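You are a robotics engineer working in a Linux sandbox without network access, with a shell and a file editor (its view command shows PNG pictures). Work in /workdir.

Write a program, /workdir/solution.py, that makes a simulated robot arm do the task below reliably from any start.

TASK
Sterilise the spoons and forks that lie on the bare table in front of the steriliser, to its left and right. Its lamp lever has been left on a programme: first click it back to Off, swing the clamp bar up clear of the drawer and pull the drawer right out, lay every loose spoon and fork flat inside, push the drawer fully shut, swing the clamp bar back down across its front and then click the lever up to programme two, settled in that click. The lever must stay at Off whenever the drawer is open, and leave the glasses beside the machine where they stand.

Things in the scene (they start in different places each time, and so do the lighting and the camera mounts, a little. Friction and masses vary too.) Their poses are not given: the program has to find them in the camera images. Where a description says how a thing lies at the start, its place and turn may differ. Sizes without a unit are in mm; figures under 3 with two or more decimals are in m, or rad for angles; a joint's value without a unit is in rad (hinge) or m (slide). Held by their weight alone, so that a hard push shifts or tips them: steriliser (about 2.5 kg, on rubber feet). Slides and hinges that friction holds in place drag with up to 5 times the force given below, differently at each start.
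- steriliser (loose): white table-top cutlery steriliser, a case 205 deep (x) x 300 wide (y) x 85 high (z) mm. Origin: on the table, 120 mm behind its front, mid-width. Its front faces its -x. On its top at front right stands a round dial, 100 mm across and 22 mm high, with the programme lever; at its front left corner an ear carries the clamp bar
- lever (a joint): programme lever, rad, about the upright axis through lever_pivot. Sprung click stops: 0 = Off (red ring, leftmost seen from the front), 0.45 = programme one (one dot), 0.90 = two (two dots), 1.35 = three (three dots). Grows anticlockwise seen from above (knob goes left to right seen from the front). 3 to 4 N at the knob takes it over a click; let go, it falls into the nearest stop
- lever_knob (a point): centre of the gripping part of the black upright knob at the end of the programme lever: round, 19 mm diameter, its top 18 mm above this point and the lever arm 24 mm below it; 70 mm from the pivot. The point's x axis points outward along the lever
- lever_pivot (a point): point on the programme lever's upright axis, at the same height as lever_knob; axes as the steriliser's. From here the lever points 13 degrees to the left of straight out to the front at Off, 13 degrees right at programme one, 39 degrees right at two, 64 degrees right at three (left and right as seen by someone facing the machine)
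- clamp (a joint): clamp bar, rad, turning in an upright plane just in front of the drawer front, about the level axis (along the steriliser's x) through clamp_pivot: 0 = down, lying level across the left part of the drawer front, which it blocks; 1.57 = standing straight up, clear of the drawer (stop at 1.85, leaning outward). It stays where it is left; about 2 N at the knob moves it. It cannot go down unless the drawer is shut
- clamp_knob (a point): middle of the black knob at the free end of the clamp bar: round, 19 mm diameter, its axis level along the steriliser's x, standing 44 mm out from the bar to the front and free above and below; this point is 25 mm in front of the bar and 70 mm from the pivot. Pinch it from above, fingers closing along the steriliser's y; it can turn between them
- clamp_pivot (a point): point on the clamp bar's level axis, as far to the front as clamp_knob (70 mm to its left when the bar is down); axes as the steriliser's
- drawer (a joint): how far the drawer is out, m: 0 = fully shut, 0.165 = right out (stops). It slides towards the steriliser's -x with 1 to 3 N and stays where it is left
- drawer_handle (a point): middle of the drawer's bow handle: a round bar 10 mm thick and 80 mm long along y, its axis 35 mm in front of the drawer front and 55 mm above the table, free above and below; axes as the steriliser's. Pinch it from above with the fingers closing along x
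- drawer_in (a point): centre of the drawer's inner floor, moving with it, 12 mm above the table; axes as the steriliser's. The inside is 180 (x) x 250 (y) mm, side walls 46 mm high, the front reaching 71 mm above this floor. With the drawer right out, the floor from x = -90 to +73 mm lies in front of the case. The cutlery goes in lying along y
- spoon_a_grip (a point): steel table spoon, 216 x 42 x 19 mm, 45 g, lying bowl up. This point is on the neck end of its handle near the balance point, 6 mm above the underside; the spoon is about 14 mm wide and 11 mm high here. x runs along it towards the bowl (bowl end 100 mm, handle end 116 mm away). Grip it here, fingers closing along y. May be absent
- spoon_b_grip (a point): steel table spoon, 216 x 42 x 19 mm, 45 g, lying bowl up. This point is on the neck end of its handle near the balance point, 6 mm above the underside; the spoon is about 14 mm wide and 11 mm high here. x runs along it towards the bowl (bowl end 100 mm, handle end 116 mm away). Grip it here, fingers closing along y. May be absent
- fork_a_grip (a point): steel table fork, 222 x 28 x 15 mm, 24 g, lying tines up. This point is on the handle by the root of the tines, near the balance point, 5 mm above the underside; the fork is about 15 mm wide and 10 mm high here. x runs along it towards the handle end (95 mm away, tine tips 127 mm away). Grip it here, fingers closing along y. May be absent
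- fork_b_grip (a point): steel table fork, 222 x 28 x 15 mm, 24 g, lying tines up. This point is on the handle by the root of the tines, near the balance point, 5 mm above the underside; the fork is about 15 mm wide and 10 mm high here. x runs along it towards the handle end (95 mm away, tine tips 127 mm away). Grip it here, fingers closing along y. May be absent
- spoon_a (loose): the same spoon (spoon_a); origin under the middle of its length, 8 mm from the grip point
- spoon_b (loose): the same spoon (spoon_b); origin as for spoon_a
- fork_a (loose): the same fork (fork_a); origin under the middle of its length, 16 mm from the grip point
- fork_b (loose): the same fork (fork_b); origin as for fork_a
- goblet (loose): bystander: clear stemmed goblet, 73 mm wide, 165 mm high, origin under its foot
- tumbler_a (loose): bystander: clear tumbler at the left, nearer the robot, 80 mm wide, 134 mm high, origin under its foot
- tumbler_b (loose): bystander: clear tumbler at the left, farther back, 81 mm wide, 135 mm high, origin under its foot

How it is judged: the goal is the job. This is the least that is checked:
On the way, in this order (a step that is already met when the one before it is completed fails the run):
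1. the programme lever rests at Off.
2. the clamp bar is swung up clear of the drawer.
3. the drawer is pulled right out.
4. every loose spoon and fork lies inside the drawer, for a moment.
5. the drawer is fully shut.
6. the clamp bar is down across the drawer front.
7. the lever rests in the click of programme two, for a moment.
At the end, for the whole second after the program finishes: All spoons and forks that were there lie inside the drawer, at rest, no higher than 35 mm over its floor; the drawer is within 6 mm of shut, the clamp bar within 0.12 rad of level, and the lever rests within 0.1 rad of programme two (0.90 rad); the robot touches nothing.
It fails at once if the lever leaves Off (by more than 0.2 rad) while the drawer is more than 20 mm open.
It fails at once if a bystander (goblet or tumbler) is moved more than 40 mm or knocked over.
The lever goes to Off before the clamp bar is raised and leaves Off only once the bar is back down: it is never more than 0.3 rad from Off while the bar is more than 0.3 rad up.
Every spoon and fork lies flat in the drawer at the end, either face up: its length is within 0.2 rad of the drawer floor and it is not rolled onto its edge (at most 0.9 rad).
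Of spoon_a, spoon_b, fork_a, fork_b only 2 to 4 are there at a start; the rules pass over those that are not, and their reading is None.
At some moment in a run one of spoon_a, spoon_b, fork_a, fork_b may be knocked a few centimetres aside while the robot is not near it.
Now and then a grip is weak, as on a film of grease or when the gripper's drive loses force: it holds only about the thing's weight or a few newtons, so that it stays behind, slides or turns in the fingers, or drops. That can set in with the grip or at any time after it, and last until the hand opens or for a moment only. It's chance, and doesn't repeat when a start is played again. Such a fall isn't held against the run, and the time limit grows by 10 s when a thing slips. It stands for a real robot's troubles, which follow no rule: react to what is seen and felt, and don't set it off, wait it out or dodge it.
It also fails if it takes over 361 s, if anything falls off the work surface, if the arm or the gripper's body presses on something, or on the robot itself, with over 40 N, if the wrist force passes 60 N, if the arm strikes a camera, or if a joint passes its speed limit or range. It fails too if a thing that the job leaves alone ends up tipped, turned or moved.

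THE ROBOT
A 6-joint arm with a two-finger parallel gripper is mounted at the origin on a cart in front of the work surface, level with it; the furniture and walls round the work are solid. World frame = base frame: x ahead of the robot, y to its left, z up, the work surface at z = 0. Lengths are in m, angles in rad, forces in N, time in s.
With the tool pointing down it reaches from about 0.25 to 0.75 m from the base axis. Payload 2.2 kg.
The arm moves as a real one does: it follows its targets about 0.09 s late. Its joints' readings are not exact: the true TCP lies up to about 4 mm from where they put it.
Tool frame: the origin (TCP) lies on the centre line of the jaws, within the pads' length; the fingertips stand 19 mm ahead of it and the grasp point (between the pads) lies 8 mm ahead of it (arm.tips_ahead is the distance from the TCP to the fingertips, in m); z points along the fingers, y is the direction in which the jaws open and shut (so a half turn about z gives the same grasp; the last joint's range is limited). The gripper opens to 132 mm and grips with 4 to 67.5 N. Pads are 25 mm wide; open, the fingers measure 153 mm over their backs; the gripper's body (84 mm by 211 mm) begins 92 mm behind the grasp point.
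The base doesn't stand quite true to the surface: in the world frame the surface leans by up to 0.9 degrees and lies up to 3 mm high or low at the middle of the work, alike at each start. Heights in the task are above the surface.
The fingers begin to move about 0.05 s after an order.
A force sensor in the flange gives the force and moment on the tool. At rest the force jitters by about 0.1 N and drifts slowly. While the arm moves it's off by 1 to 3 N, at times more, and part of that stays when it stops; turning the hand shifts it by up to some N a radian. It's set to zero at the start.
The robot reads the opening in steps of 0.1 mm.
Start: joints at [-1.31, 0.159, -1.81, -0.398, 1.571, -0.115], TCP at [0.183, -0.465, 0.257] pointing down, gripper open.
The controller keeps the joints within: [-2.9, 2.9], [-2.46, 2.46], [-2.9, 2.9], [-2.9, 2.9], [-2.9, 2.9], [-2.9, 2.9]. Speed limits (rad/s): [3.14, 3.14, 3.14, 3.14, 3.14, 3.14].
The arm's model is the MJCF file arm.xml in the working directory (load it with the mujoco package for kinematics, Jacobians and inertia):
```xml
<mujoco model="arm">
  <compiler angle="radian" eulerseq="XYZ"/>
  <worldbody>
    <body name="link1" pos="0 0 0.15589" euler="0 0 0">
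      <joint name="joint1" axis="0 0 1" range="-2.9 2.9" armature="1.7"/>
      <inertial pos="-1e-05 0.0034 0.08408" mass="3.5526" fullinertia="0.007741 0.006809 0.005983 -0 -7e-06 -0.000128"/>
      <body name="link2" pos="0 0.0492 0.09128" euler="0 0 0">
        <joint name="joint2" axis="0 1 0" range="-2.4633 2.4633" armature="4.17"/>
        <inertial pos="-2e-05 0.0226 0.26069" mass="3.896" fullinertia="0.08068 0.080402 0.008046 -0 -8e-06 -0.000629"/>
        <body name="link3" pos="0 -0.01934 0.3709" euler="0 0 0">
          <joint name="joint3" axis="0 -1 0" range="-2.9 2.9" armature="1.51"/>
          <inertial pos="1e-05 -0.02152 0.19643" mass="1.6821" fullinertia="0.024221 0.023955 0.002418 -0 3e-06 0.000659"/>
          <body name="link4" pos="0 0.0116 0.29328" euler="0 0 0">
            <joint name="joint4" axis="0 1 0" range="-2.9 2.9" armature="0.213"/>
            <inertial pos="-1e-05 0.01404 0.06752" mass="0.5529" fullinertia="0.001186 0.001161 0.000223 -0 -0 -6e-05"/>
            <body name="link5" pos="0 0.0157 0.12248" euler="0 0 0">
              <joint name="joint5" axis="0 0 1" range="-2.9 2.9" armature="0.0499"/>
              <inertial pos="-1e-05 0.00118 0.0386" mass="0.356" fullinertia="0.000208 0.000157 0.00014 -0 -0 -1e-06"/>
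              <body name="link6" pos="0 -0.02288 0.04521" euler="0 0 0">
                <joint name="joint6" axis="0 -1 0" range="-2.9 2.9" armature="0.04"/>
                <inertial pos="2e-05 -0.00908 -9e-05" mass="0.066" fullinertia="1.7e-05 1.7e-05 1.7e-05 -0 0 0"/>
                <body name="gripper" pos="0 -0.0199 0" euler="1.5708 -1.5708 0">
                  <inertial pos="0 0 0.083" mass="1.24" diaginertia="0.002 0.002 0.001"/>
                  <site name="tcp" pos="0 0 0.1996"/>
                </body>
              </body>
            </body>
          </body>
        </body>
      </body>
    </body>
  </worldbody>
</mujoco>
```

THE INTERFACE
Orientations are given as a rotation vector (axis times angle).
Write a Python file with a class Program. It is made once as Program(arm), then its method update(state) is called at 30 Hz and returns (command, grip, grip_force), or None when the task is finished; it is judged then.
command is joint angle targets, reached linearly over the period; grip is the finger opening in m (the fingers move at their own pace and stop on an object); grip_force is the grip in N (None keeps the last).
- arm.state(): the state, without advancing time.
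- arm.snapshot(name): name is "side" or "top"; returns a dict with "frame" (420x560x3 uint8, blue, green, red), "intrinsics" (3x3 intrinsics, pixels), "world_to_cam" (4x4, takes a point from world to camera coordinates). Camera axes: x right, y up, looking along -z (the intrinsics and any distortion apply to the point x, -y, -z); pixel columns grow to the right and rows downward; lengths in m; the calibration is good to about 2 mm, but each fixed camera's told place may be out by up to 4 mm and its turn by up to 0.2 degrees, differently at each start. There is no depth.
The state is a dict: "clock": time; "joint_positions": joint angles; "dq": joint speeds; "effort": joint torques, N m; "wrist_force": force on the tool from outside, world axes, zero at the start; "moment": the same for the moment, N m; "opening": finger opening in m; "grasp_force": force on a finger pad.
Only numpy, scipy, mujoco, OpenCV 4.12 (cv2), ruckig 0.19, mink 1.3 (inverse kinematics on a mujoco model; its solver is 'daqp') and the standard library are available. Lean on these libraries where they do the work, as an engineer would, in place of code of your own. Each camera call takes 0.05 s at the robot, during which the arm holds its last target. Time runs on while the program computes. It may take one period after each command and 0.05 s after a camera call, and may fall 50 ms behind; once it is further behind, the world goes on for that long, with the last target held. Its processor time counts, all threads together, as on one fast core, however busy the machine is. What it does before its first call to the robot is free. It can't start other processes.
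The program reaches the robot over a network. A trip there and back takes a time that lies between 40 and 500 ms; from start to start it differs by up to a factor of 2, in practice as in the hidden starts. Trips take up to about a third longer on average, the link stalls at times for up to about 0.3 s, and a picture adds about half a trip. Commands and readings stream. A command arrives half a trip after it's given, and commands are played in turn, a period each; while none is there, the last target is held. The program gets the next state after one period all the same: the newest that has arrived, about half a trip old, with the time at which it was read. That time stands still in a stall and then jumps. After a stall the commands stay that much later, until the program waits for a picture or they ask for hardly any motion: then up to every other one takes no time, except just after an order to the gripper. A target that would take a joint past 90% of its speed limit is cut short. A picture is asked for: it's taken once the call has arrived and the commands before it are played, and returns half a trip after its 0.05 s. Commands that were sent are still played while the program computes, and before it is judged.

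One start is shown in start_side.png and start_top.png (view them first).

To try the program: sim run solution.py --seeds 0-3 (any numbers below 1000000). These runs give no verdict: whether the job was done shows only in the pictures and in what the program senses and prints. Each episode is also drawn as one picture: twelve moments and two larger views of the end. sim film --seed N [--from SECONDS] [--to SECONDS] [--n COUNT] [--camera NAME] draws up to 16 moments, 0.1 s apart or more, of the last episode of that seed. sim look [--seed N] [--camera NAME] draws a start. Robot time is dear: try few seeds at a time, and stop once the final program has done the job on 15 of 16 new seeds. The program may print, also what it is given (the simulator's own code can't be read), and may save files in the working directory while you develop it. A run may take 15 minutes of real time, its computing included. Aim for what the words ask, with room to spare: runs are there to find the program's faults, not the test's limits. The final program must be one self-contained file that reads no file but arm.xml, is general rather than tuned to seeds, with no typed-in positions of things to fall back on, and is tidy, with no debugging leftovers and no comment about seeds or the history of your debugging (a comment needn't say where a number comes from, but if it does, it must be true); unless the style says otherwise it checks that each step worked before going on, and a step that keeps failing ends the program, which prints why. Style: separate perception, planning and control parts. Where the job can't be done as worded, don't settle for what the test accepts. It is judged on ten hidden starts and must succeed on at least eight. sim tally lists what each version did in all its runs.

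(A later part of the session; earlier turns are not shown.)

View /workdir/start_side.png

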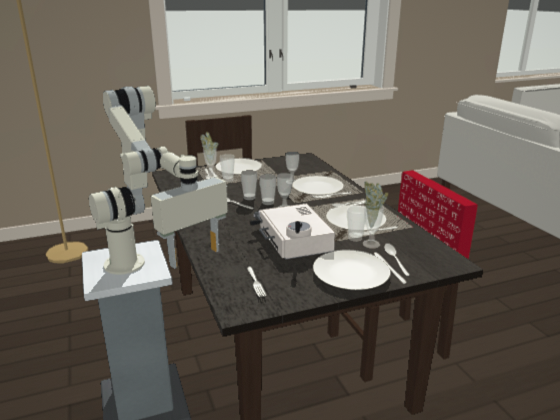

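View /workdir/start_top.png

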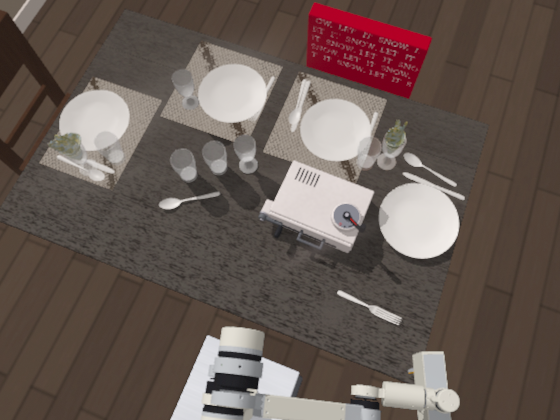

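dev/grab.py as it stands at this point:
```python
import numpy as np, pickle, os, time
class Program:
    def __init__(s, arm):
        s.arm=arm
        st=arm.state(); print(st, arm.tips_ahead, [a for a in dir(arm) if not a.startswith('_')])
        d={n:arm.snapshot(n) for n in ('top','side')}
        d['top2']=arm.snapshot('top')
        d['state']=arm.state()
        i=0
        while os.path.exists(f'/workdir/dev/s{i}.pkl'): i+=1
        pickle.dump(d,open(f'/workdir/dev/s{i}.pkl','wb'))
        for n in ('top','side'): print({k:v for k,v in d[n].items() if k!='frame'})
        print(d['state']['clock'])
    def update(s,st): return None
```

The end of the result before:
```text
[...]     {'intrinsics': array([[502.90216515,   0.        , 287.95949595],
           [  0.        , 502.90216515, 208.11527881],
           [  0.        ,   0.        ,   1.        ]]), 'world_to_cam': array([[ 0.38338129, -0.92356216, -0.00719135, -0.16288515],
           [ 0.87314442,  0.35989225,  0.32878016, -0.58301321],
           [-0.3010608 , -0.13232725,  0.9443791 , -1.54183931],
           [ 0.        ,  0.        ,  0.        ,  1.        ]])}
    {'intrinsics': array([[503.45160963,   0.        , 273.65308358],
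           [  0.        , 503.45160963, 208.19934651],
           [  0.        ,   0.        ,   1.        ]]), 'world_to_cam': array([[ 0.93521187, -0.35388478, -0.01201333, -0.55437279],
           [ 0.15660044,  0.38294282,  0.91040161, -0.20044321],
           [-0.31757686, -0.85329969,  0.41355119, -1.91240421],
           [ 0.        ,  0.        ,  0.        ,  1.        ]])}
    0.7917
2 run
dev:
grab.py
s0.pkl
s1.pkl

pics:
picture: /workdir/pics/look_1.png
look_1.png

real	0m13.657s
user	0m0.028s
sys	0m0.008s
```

```bash
cd /workdir; sed -i 's/; print(st, arm.*//; /print(/d' dev/grab.py; sim run dev/grab.py --seeds 2-15 | grep ran; ls dev
cat > dev/v.py <<'E'
import pickle,cv2,numpy as np
D=[pickle.load(open(f'dev/s{i}.pkl','rb')) for i in range(16)]
for k in range(2):
    ims=[cv2.resize(d['top']['frame'][90:370,110:470],None,fx=1.5,fy=1.5,interpolation=cv2.INTER_CUBIC) for d in D[k*9:k*9+9]]
    while len(ims)<9: ims.append(ims[0]*0)
    cv2.imwrite(f'dev/m{k}.png',np.vstack([np.hstack(ims[i*3:i*3+3]) for i in range(3)]))
d=D[0]
a=cv2.resize(d['top']['frame'][150:270,245:385],None,fx=7,fy=7,interpolation=cv2.INTER_CUBIC)
b=cv2.resize(d['side']['frame'][170:290,230:370],None,fx=7,fy=7,interpolation=cv2.INTER_CUBIC)
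cv2.imwrite('dev/z.png',np.hstack([a,b]))
print(np.std(d['top']['frame'].astype(float)-d['top2']['frame']))
for n in('top','side'): print(np.linalg.inv(d[n]['world_to_cam'])[:3,3], d[n].keys())
E
python dev/v.py
```

View /workdir/dev/m0.png

View /workdir/dev/m1.png

View /workdir/dev/z.png

```text
seed 2: ran (2.14 s)
seed 3: ran (1.89 s)
seed 4: ran (1.9 s)
seed 5: ran (2.1 s)
seed 6: ran (2.11 s)
seed 7: ran (1.85 s)
seed 8: ran (1.82 s)
seed 9: ran (1.96 s)
seed 10: ran (1.97 s)
seed 11: ran (1.81 s)
seed 12: ran (2.08 s)
seed 13: ran (1.88 s)
seed 14: ran (1.84 s)
seed 15: ran (1.95 s)
grab.py
s0.pkl
s1.pkl
s10.pkl
s11.pkl
s12.pkl
s13.pkl
s14.pkl
s15.pkl
s2.pkl
s3.pkl
s4.pkl
s5.pkl
s6.pkl
s7.pkl
s8.pkl
s9.pkl
0.7343684512960251
[ 0.10507676 -0.13318436  1.64945781] dict_keys(['frame', 'intrinsics', 'world_to_cam'])
[-0.07511236 -1.75655927  0.94383073] dict_keys(['frame', 'intrinsics', 'world_to_cam'])
```

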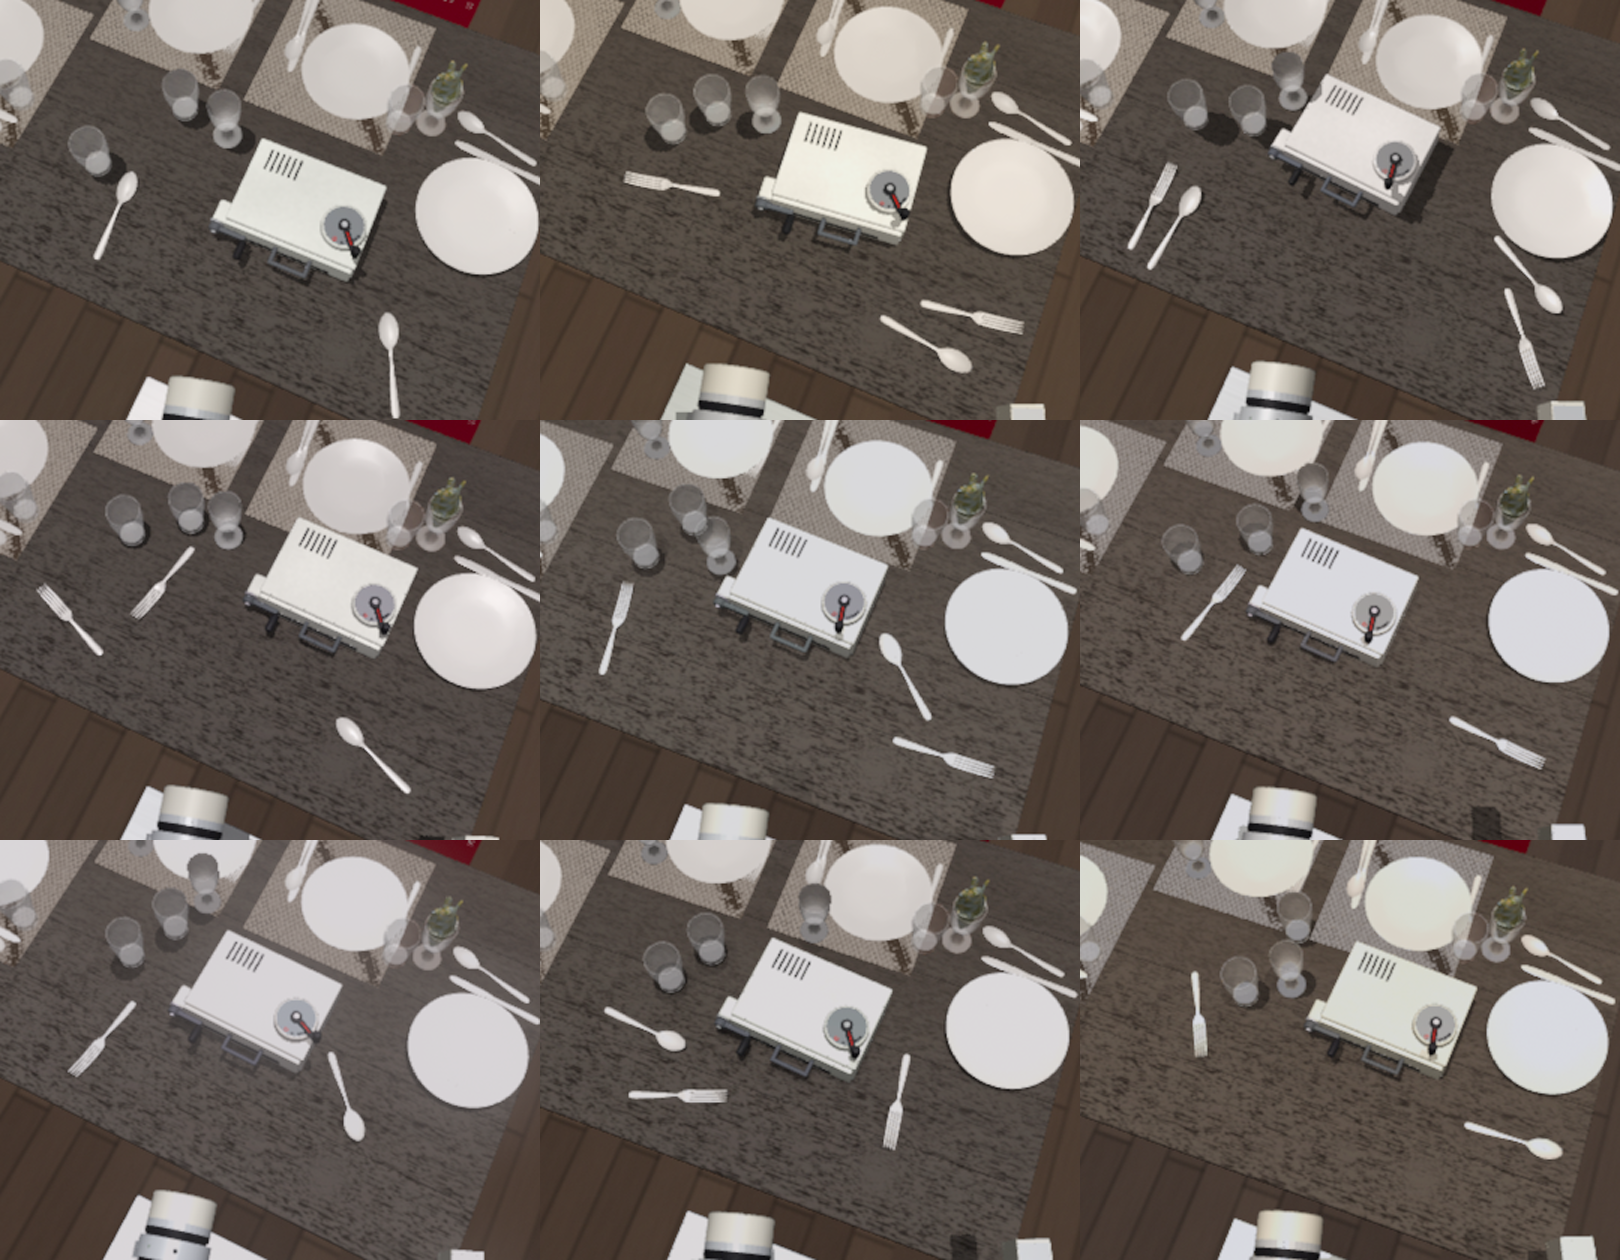

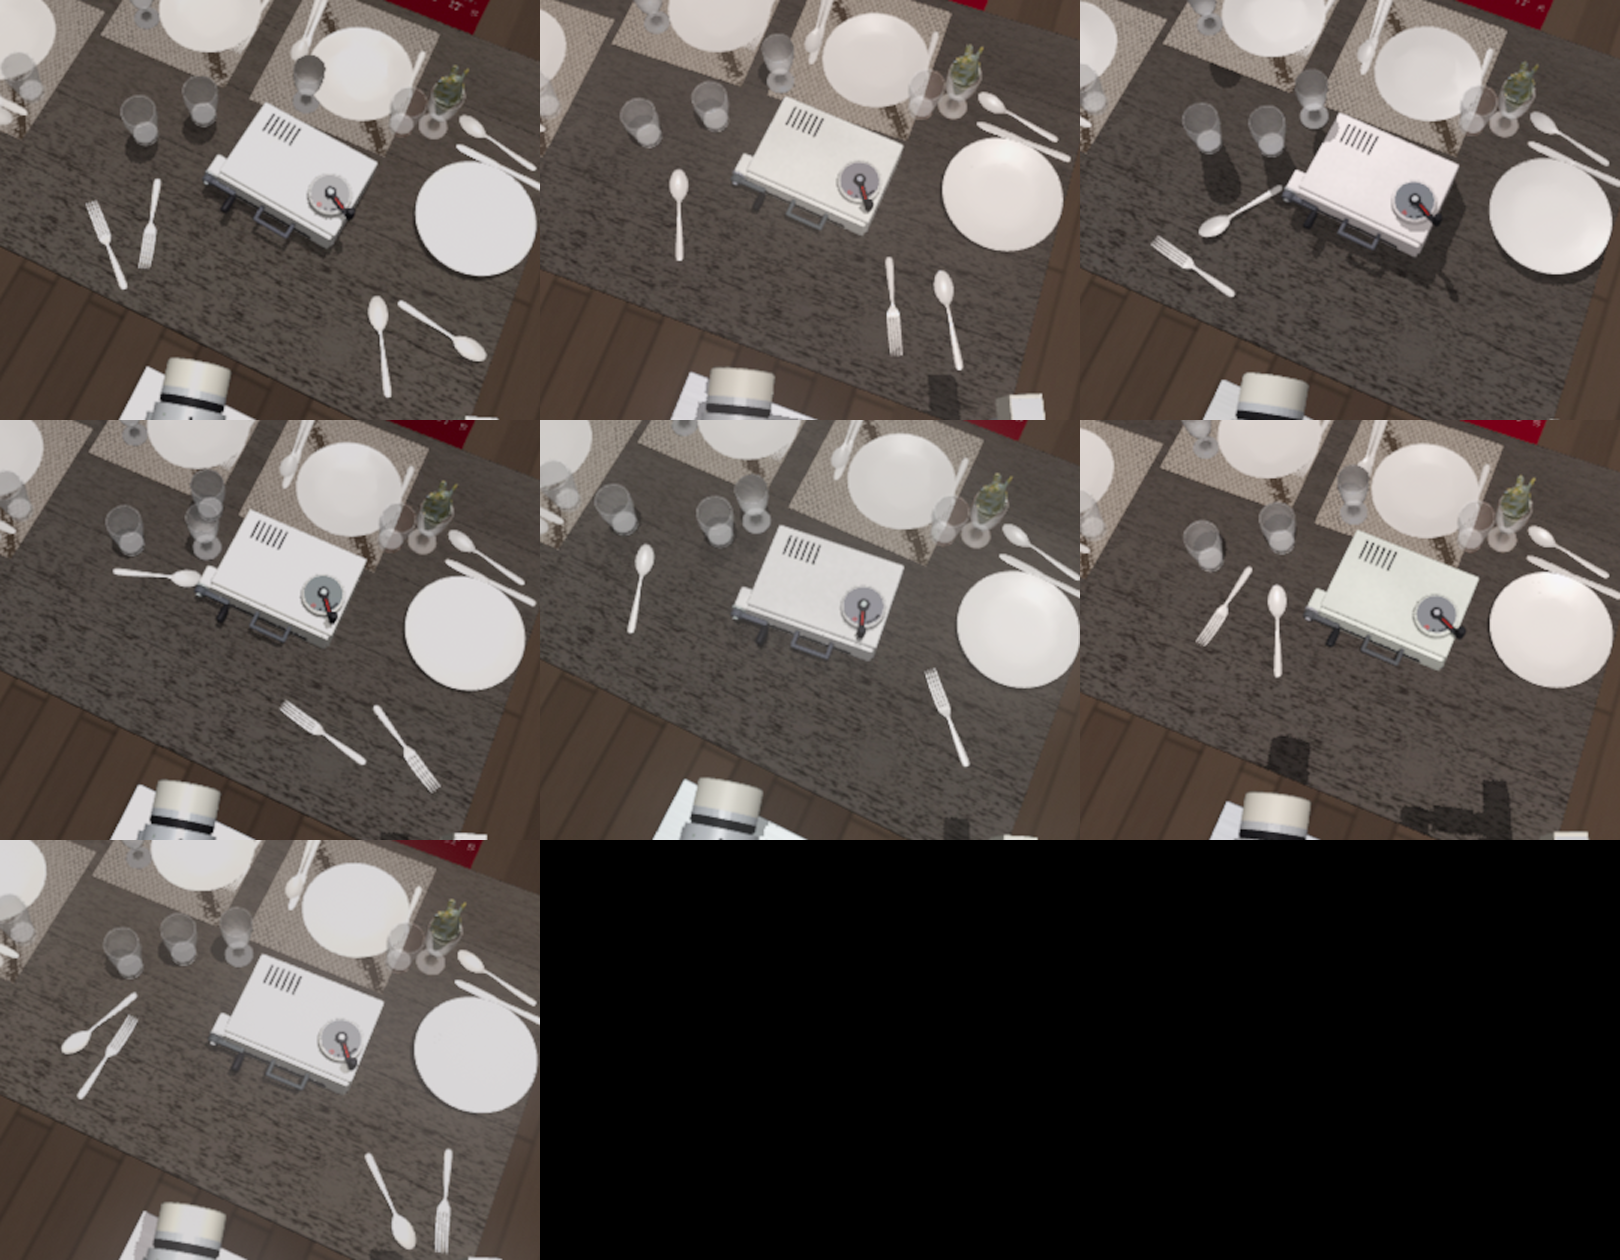

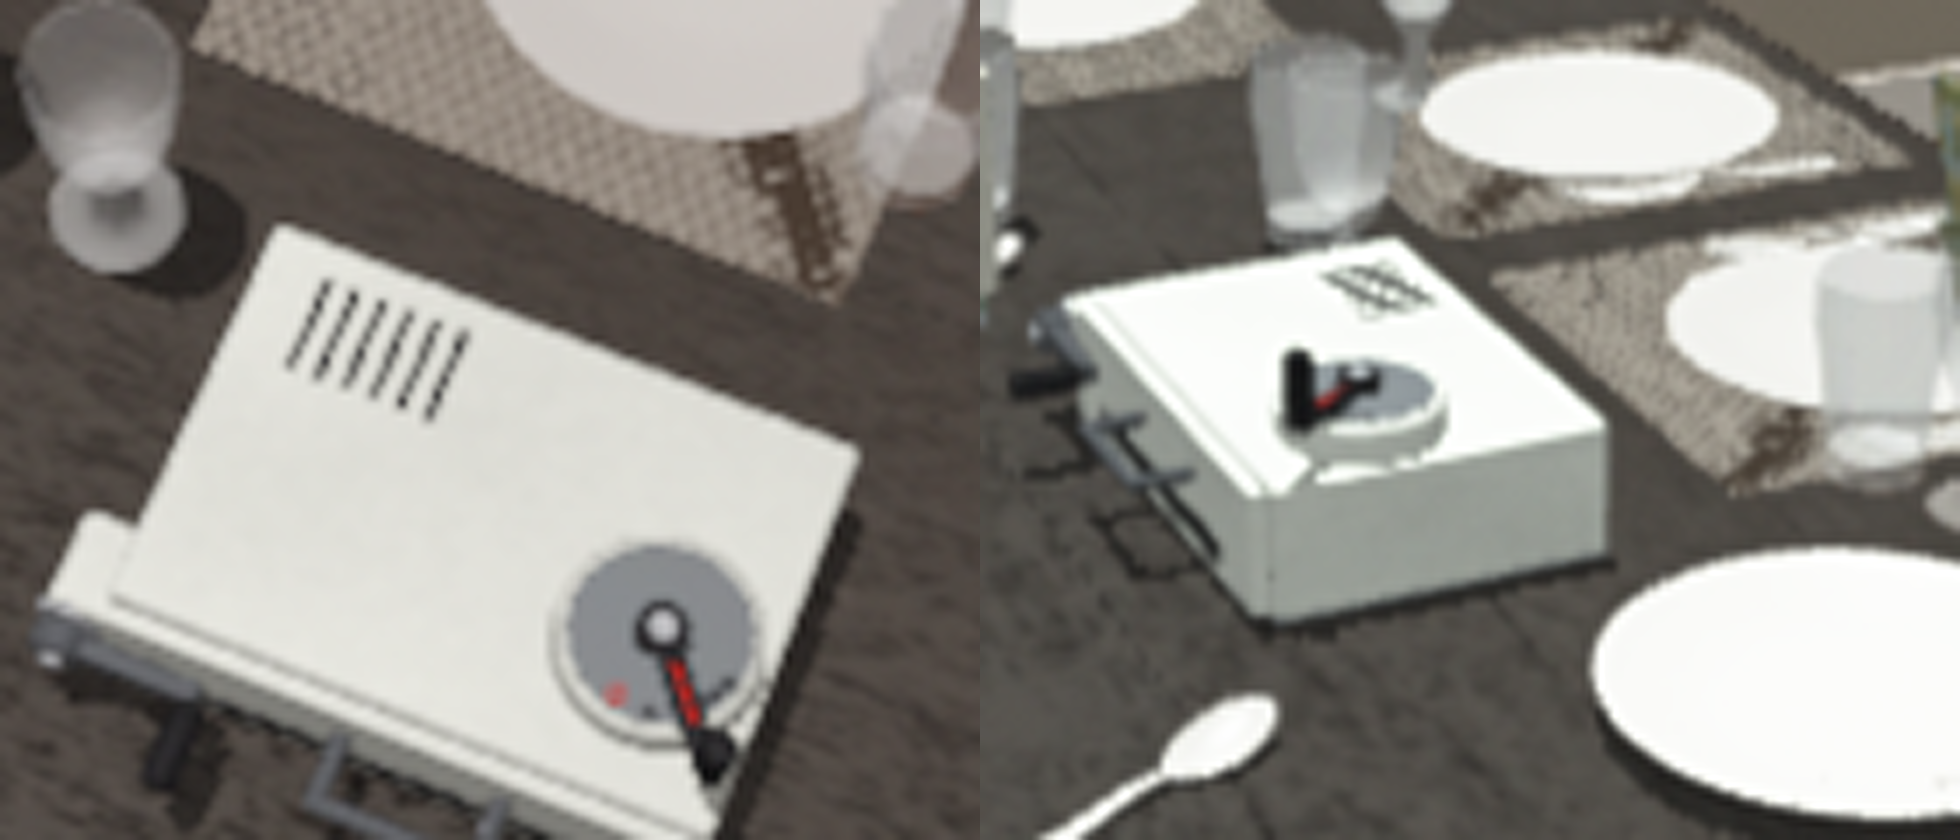

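```bash
cd /workdir; cat > dev/c.py <<'E'
import pickle,cv2,numpy as np
from scipy.ndimage import map_coordinates
from scipy.optimize import least_squares
def load(n=16): return [pickle.load(open(f'/workdir/dev/s{i}.pkl','rb')) for i in range(n)]
def proj(s,P):
    T=s['world_to_cam'];K=s['intrinsics']
    c=P@T[:3,:3].T+T[:3,3]
    return np.stack([K[0,0]*c[...,0]/-c[...,2]+K[0,2],K[1,1]*c[...,1]/c[...,2]+K[1,2]],-1)
def back(s,uv,z):
    T=np.linalg.inv(s['world_to_cam']);K=s['intrinsics'];uv=np.asarray(uv,float)
    d=np.stack([(uv[...,0]-K[0,2])/K[0,0],-(uv[...,1]-K[1,2])/K[1,1],-np.ones(uv.shape[:-1])],-1)@T[:3,:3].T
    return T[:3,3]+d*((z-T[2,3])/d[...,2])[...,None]
def samp(s,P,img=None):
    uv=proj(s,P).astype(np.float32)
    return cv2.remap(s['frame'] if img is None else img,uv[...,0],uv[...,1],cv2.INTER_CUBIC)
def ortho(s,z,x0=.15,x1=1.0,y0=-.65,y1=.65,r=.002):
    X,Y=np.meshgrid(np.arange(x1,x0,-r),np.arange(y1,y0,-r),indexing='ij')
    return samp(s,np.stack([X,Y,X*0+z],-1))
def W(p,L):
    c,s=np.cos(p[2]),np.sin(p[2]);L=np.asarray(L,float)
    return np.stack([p[0]+c*L[...,0]-s*L[...,1],p[1]+s*L[...,0]+c*L[...,1],L[...,2]],-1)
E
cat > dev/v.py <<'E'
from c import *
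D=load()
ims=[]
for i in (0,2,3,11,12,13):
    o=ortho(D[i]['top'],0.005)
    for x in np.arange(.2,1,.1): cv2.line(o,(0,int((1-x)/.002)),(8,int((1-x)/.002)),(0,255,0))
    for y in np.arange(-.6,.61,.1): cv2.line(o,(int((.65-y)/.002),0),(int((.65-y)/.002),8),(0,255,0))
    ims.append(o)
cv2.imwrite('m0.png',np.vstack([np.hstack(ims[i*2:i*2+2]) for i in range(3)]))
E
cd dev; python v.py
```

View /workdir/dev/m0.png

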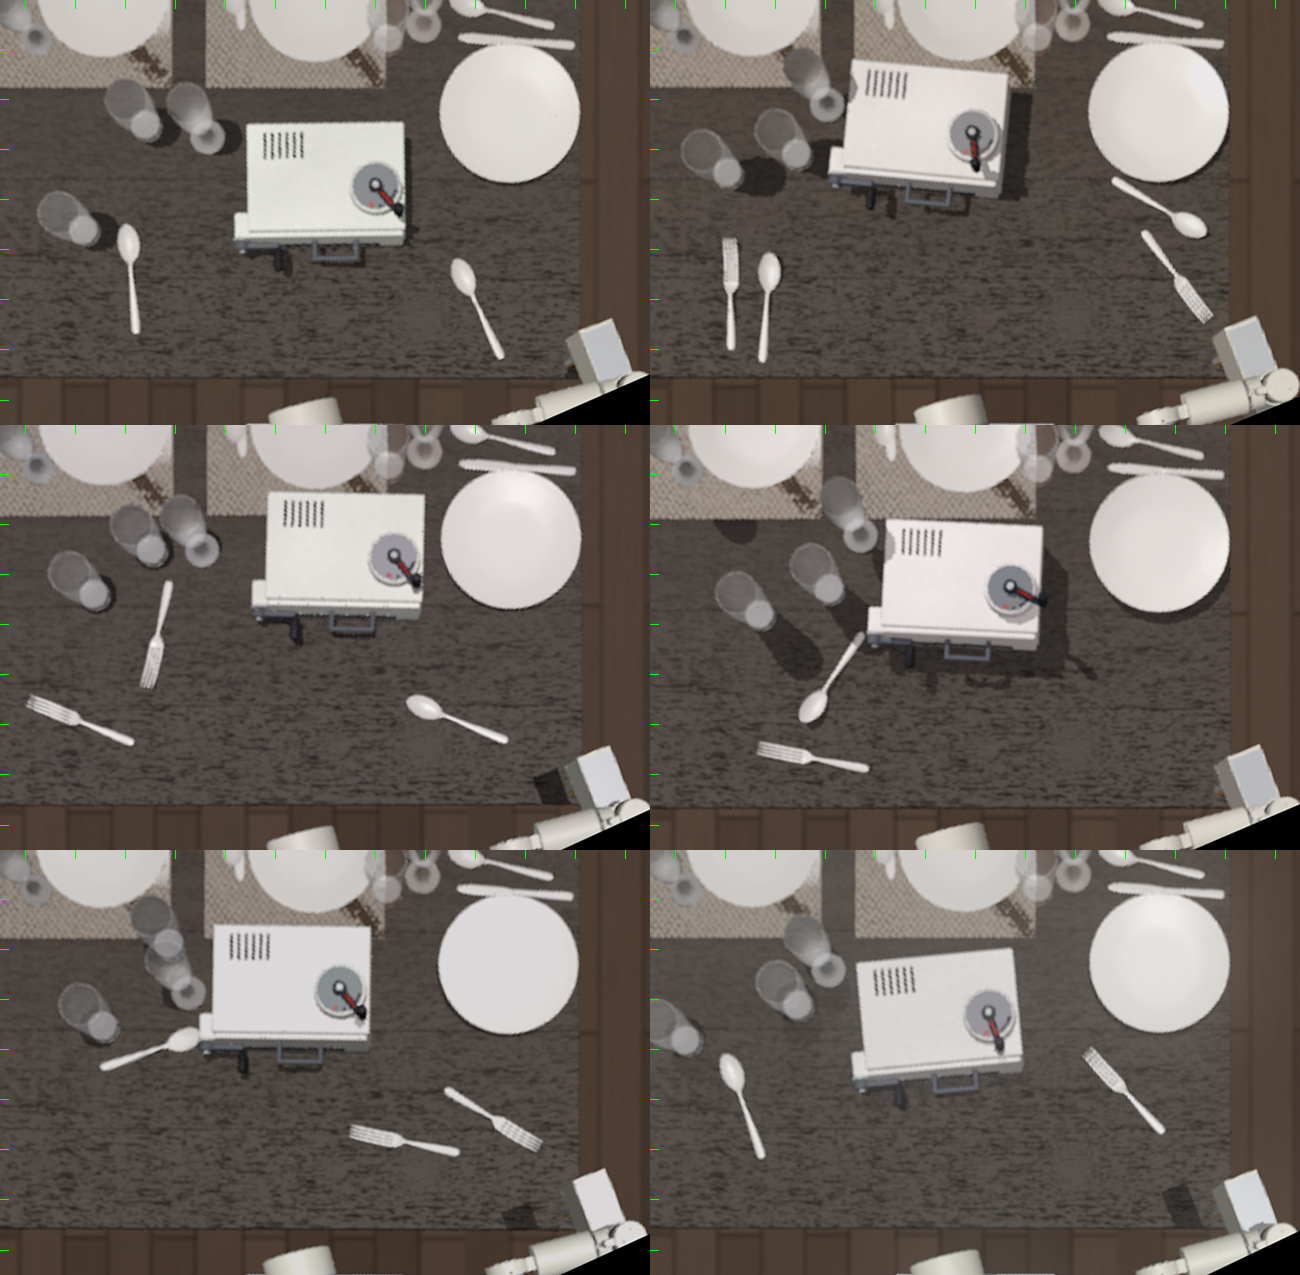

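```bash
cd /workdir/dev; cat >> c.py <<'E'
def coarse(s):
    r=.005;x1,y1=1.05,.45
    g=ortho(s,.085,.3,x1,-.45,y1,r).min(2).astype(np.float32)
    best=None
    a=np.arange(.2,-.2001,-r);X,Y=np.meshgrid(a,a,indexing='ij')
    for yaw in np.arange(-.4,.41,.04):
        c,n=np.cos(yaw),np.sin(yaw);x=c*X+n*Y;y=-n*X+c*Y
        ins=(x>-.12)&(x<.085)&(abs(y)<.15)
        out=(x>-.175)&(x<.10)&(abs(y)<.185)&~((x>-.145)&(x<.085)&(abs(y)<.15))
        t=ins/ins.sum()-out/out.sum()
        m=cv2.matchTemplate(g,t.astype(np.float32),cv2.TM_CCORR)
        _,v,_,l=cv2.minMaxLoc(m)
        if best is None or v>best[0]: best=(v,x1-.2-l[1]*r,y1-.2-l[0]*r,yaw)
    return np.array(best[1:]),best[0]
def edgepts(s,P,N,w):
    g=s['frame'].astype(np.float32).mean(2)
    t=np.arange(-w,w+1e-9,.0005)
    Q=P[:,None]+N[:,None]*t[None,:,None]
    uv=proj(s,Q);v=map_coordinates(g,[uv[...,1],uv[...,0]],order=3)
    d=-np.gradient(v,axis=1);from scipy.ndimage import gaussian_filter1d as G
    d=G(d,2,axis=1);k=d.argmax(1)
    return t[k],d.max(1)
def refine(s,p):
    E=[(np.array([[.085,y,.085] for y in np.linspace(-.14,.14,30)]),[1,0,0]),
       (np.array([[x,.15,.085] for x in np.linspace(-.07,.075,20)]),[0,1,0]),
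       (np.array([[x,-.15,.085] for x in np.linspace(-.02,.075,14)]),[0,-1,0])]
    L=np.vstack([e[0] for e in E]);N=np.vstack([np.tile(e[1],(len(e[0]),1)) for e in E]).astype(float)
    for w in(.014,.007,.005):
        t,st=edgepts(s,W(p,L),W([0,0,p[2]],N),w)
        A=np.c_[N[:,0],N[:,1],-N[:,0]*L[:,1]+N[:,1]*L[:,0],abs(N[:,1])]
        r=least_squares(lambda x:A@x-t,np.zeros(4),loss='cauchy',f_scale=.0007)
        p=np.r_[W(p,[r.x[0],r.x[1],0])[:2],p[2]+r.x[2]]
    return p,r.x[3],np.median(abs(r.fun))
E
cat > v.py <<'E'
from c import *
D=load();Ps=[]
for d in D:
    p,v=coarse(d['top']);q,g,e=refine(d['top'],p);Ps.append(q);print(p.round(3),round(v),q.round(4),round(g*1e3,2),round(e*1e3,2))
np.save('Ps',Ps)
r=.0004
def grid(im,x1,y1):
    for k in range(-30,30):
        a=int(round((x1-k*.02)/r));b=int(round((y1-k*.02)/r))
        cv2.line(im,(0,a),(10,a),(0,255,0));cv2.putText(im,str(k*20),(12,a+4),0,.35,(0,255,0))
        cv2.line(im,(b,0),(b,10),(0,255,0));cv2.putText(im,str(k*20),(b-10,22),0,.35,(0,255,0))
    return im
X,Y=np.meshgrid(np.arange(.11,-.21,-r),np.arange(.21,-.19,-r),indexing='ij')
o=[]
for cam,z in(('top',.085),('top',.055),('side',.085),('side',.055)):
    m=np.mean([samp(d[cam],W(p,np.stack([X,Y,X*0+z],-1))) for d,p in zip(D,Ps)],0)
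    o.append(grid((255*(m/255)**.7).astype(np.uint8),.11,.21))
cv2.imwrite('m0.png',np.vstack([np.hstack(o[:2]),np.hstack(o[2:])]))
E
python v.py
```

View /workdir/dev/m0.png

```text
[ 0.635 -0.01  -0.   ] 131 [ 0.6388 -0.0071  0.0144] 0.13 0.14
[ 0.675 -0.005  0.08 ] 135 [ 0.6751 -0.0038  0.098 ] -0.1 0.38
[ 0.745  0.085 -0.12 ] 120 [ 0.7457  0.0871 -0.0943] -0.29 0.14
[ 0.74  -0.045 -0.   ] 119 [ 0.7435 -0.045  -0.0192] 0.02 0.42
[ 0.705  0.08  -0.08 ] 117 [ 0.7015  0.0798 -0.0607] -0.53 0.05
[ 0.665  0.1   -0.08 ] 126 [ 0.6628  0.1015 -0.0532] -0.16 0.15
[ 0.68   0.105 -0.04 ] 110 [ 0.6805  0.1038 -0.0269] -0.12 0.13
[ 0.675  0.065 -0.08 ] 129 [ 0.6747  0.0636 -0.0881] 0.2 0.23
[ 0.725 -0.025 -0.08 ] 115 [ 0.7236 -0.0257 -0.0635] 0.1 0.4
[ 0.705  0.045 -0.12 ] 127 [ 0.7027  0.0438 -0.094 ] -0.03 0.07
[ 0.7   0.04 -0.08] 105 [ 0.7031  0.041  -0.0798] 0.29 0.26
[ 0.685  0.015 -0.08 ] 133 [ 0.6863  0.0175 -0.0455] -0.16 0.41
[ 0.725  0.055 -0.   ] 116 [ 0.7281  0.0569 -0.0133] -0.03 0.04
[0.675 0.065 0.08 ] 110 [0.6728 0.0627 0.0951] 0.05 0.14
[ 0.715 -0.015 -0.04 ] 113 [ 0.7134 -0.0173 -0.0308] 0.15 0.32
[ 0.68   0.015 -0.   ] 109 [0.6825 0.0179 0.0147] 0.01 0.04
```

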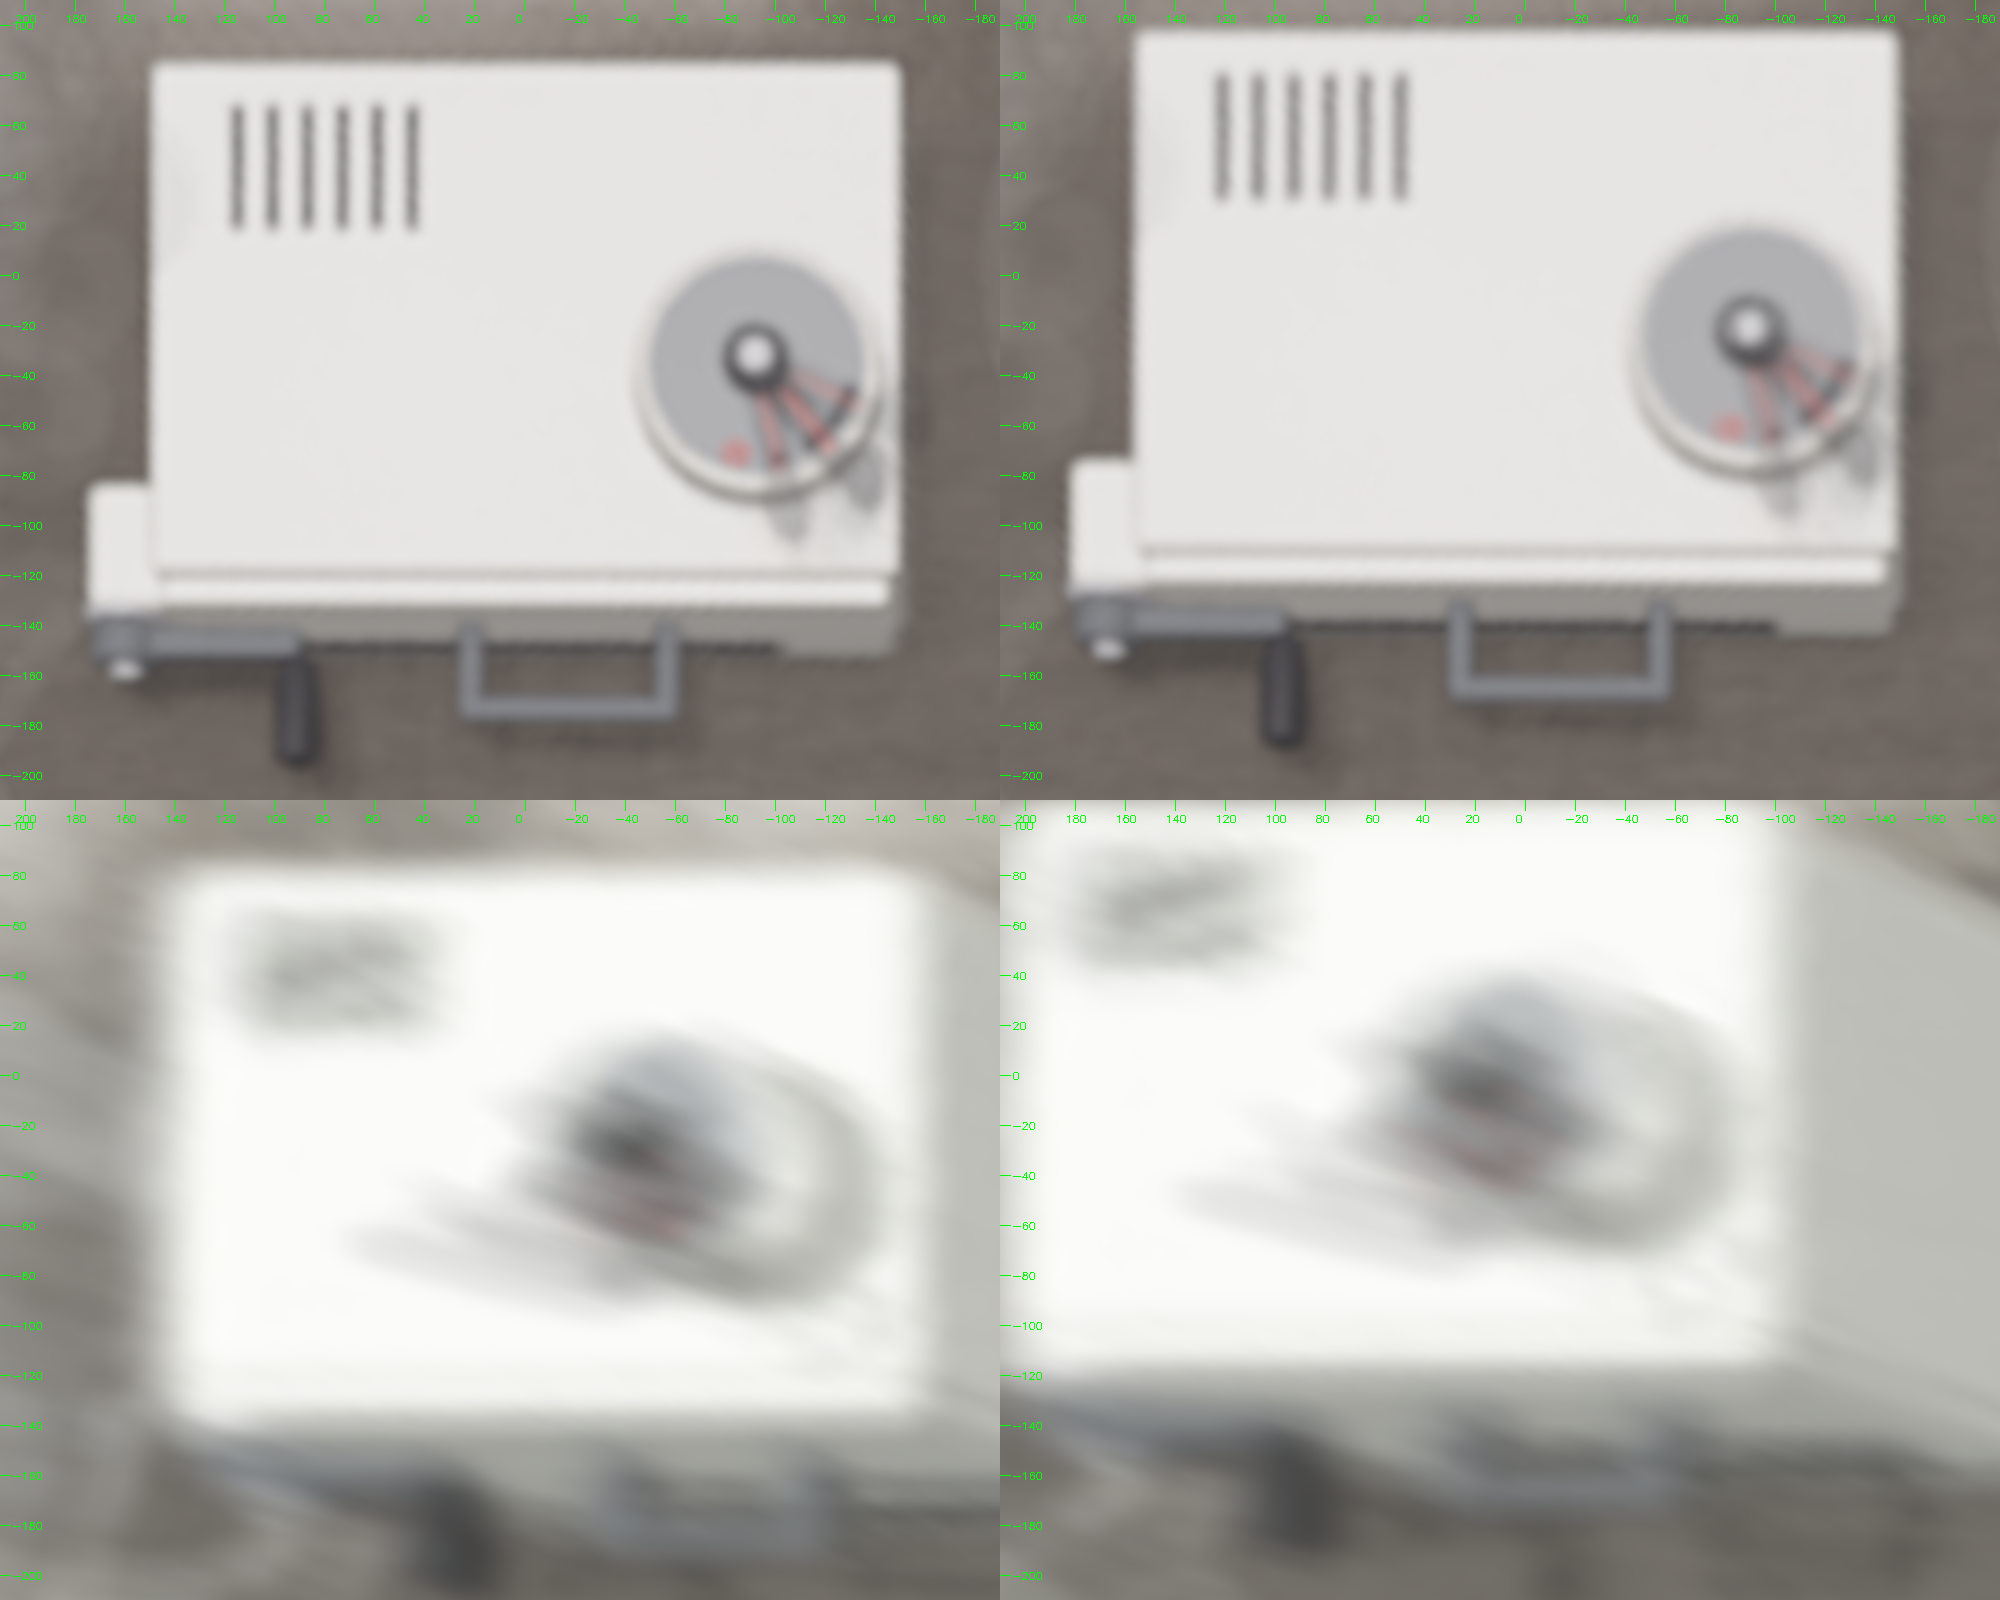

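```bash
cd /workdir/dev; cat > v2.py <<'E'
from c import *
import copy
D=load();Ps=np.load('Ps.npy')
S=[];A=[]
for d,p in zip(D,Ps):
    s=copy.deepcopy(d['side'])
    E=[(np.array([[.085,y,.085] for y in np.linspace(-.14,.0,14)]),[1,0,0]),
       (np.array([[x,.15,.085] for x in np.linspace(-.07,.04,14)]),[0,1,0]),
       (np.array([[x,-.15,.085] for x in np.linspace(.02,.075,14)]),[0,-1,0]),
       (np.array([[-.13,y,.083] for y in np.linspace(-.12,.08,14)]),[-1,0,0]),
       (np.array([[.085,-.15,z] for z in np.linspace(.02,.07,10)]),[1,0,0])]
    L=np.vstack([e[0] for e in E]);N=np.vstack([np.tile(e[1],(len(e[0]),1)) for e in E]).astype(float)
    K0=s['intrinsics'].copy()
    for w in (.025,.015,.012):
        Nw=W([0,0,p[2]],N);P=W(p,L)
        t,_=edgepts(s,P,Nw,w)
        Tn=np.where(abs(L[:,2:]-.084)<.002,np.cross(Nw,[0,0,1]),[0,0,1])
        tt=proj(s,P+Tn*.01)-proj(s,P);n=np.c_[tt[:,1],-tt[:,0]];n/=np.linalg.norm(n,axis=1)[:,None]
        dd=((proj(s,P+Nw*t[:,None])-proj(s,P))*n).sum(1)
        r=least_squares(lambda x:n@x-dd,[0,0],loss='cauchy',f_scale=.3)
        s['intrinsics'][:2,2]+=r.x
    S.append(s)
    # lever angle
    f=d['top']['frame'].astype(np.float32);red=f[...,2]-f[...,:2].mean(2)
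    an=np.arange(-.3,1.7,.01);rr=np.linspace(.017,.045,12)
    a=an[:,None]-.2269
    Q=np.stack([-.043-rr*np.cos(a),-.092-rr*np.sin(a),a*rr*0+.119],-1)
    A.append(an[samp(d['top'],W(p,Q),red).mean(1).argmax()])
    print((s['intrinsics']-K0)[:2,2].round(2),np.median(abs(r.fun)).round(2),round(A[-1],2))
r=.0004
def grid(im,x1,y1):
    for k in range(-30,30):
        a=int(round((x1-k*.01)/r));b=int(round((y1-k*.02)/r))
        cv2.line(im,(0,a),(10,a),(0,255,0));cv2.putText(im,str(k*10),(12,a+4),0,.35,(0,255,0))
        cv2.line(im,(b,0),(b,10),(0,255,0));cv2.putText(im,str(k*20),(b-10,22),0,.35,(0,255,0))
    return im
Z,X=np.meshgrid(np.arange(.2,-.02,-r),np.arange(.06,-.22,-r),indexing='ij')
o=[]
A=np.array(A)
for y,sel in((.097,A>-1),(-.092,A>-1),(-.092-.07*np.sin(.45-.227),abs(A-.45)<.2),(-.092-.07*np.sin(.9-.227),abs(A-.9)<.2)):
    m=np.mean([samp(s,W(p,np.stack([X,X*0+y,Z],-1))) for s,p,k in zip(S,Ps,sel) if k],0)
    o.append(grid((255*(m/255)**.7).astype(np.uint8),.2,.06))
X,Y=np.meshgrid(np.arange(.04,-.18,-r),np.arange(.08,-.2,-r),indexing='ij')
for z in(.107,.119):
    m=np.mean([samp(d['top'],W(p,np.stack([X,Y,X*0+z],-1))) for d,p in zip(D,Ps)],0)
    o.append(grid(m.astype(np.uint8),.04,.08)[:o[0].shape[0],:o[0].shape[1]])
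cv2.imwrite('m0.png',np.vstack([np.hstack(o[:2]),np.hstack(o[2:4]),np.hstack(o[4:])]))
E
python v2.py
```

View /workdir/dev/m0.png

```text
[-1.71  0.79] 0.27 0.94
[1.92 1.56] 0.31 0.92
[-1.52 -0.71] 0.24 0.54
[0.35 1.63] 0.24 0.94
[0.69 0.53] 0.22 0.52
[-0.67 -0.68] 0.34 0.5
[ 0.41 -0.08] 0.12 1.35
[-2.01  0.66] 0.3 0.92
[1.21 1.81] 0.13 0.51
[-3.34  0.09] 0.27 1.33
[-0.99 -0.19] 0.23 0.92
[ 0.68 -0.86] 0.11 1.34
[-2.29  1.01] 0.41 0.93
[-1.6   0.59] 0.31 0.51
[0.15 1.77] 0.22 1.36
[0.08 1.31] 0.19 0.94
```

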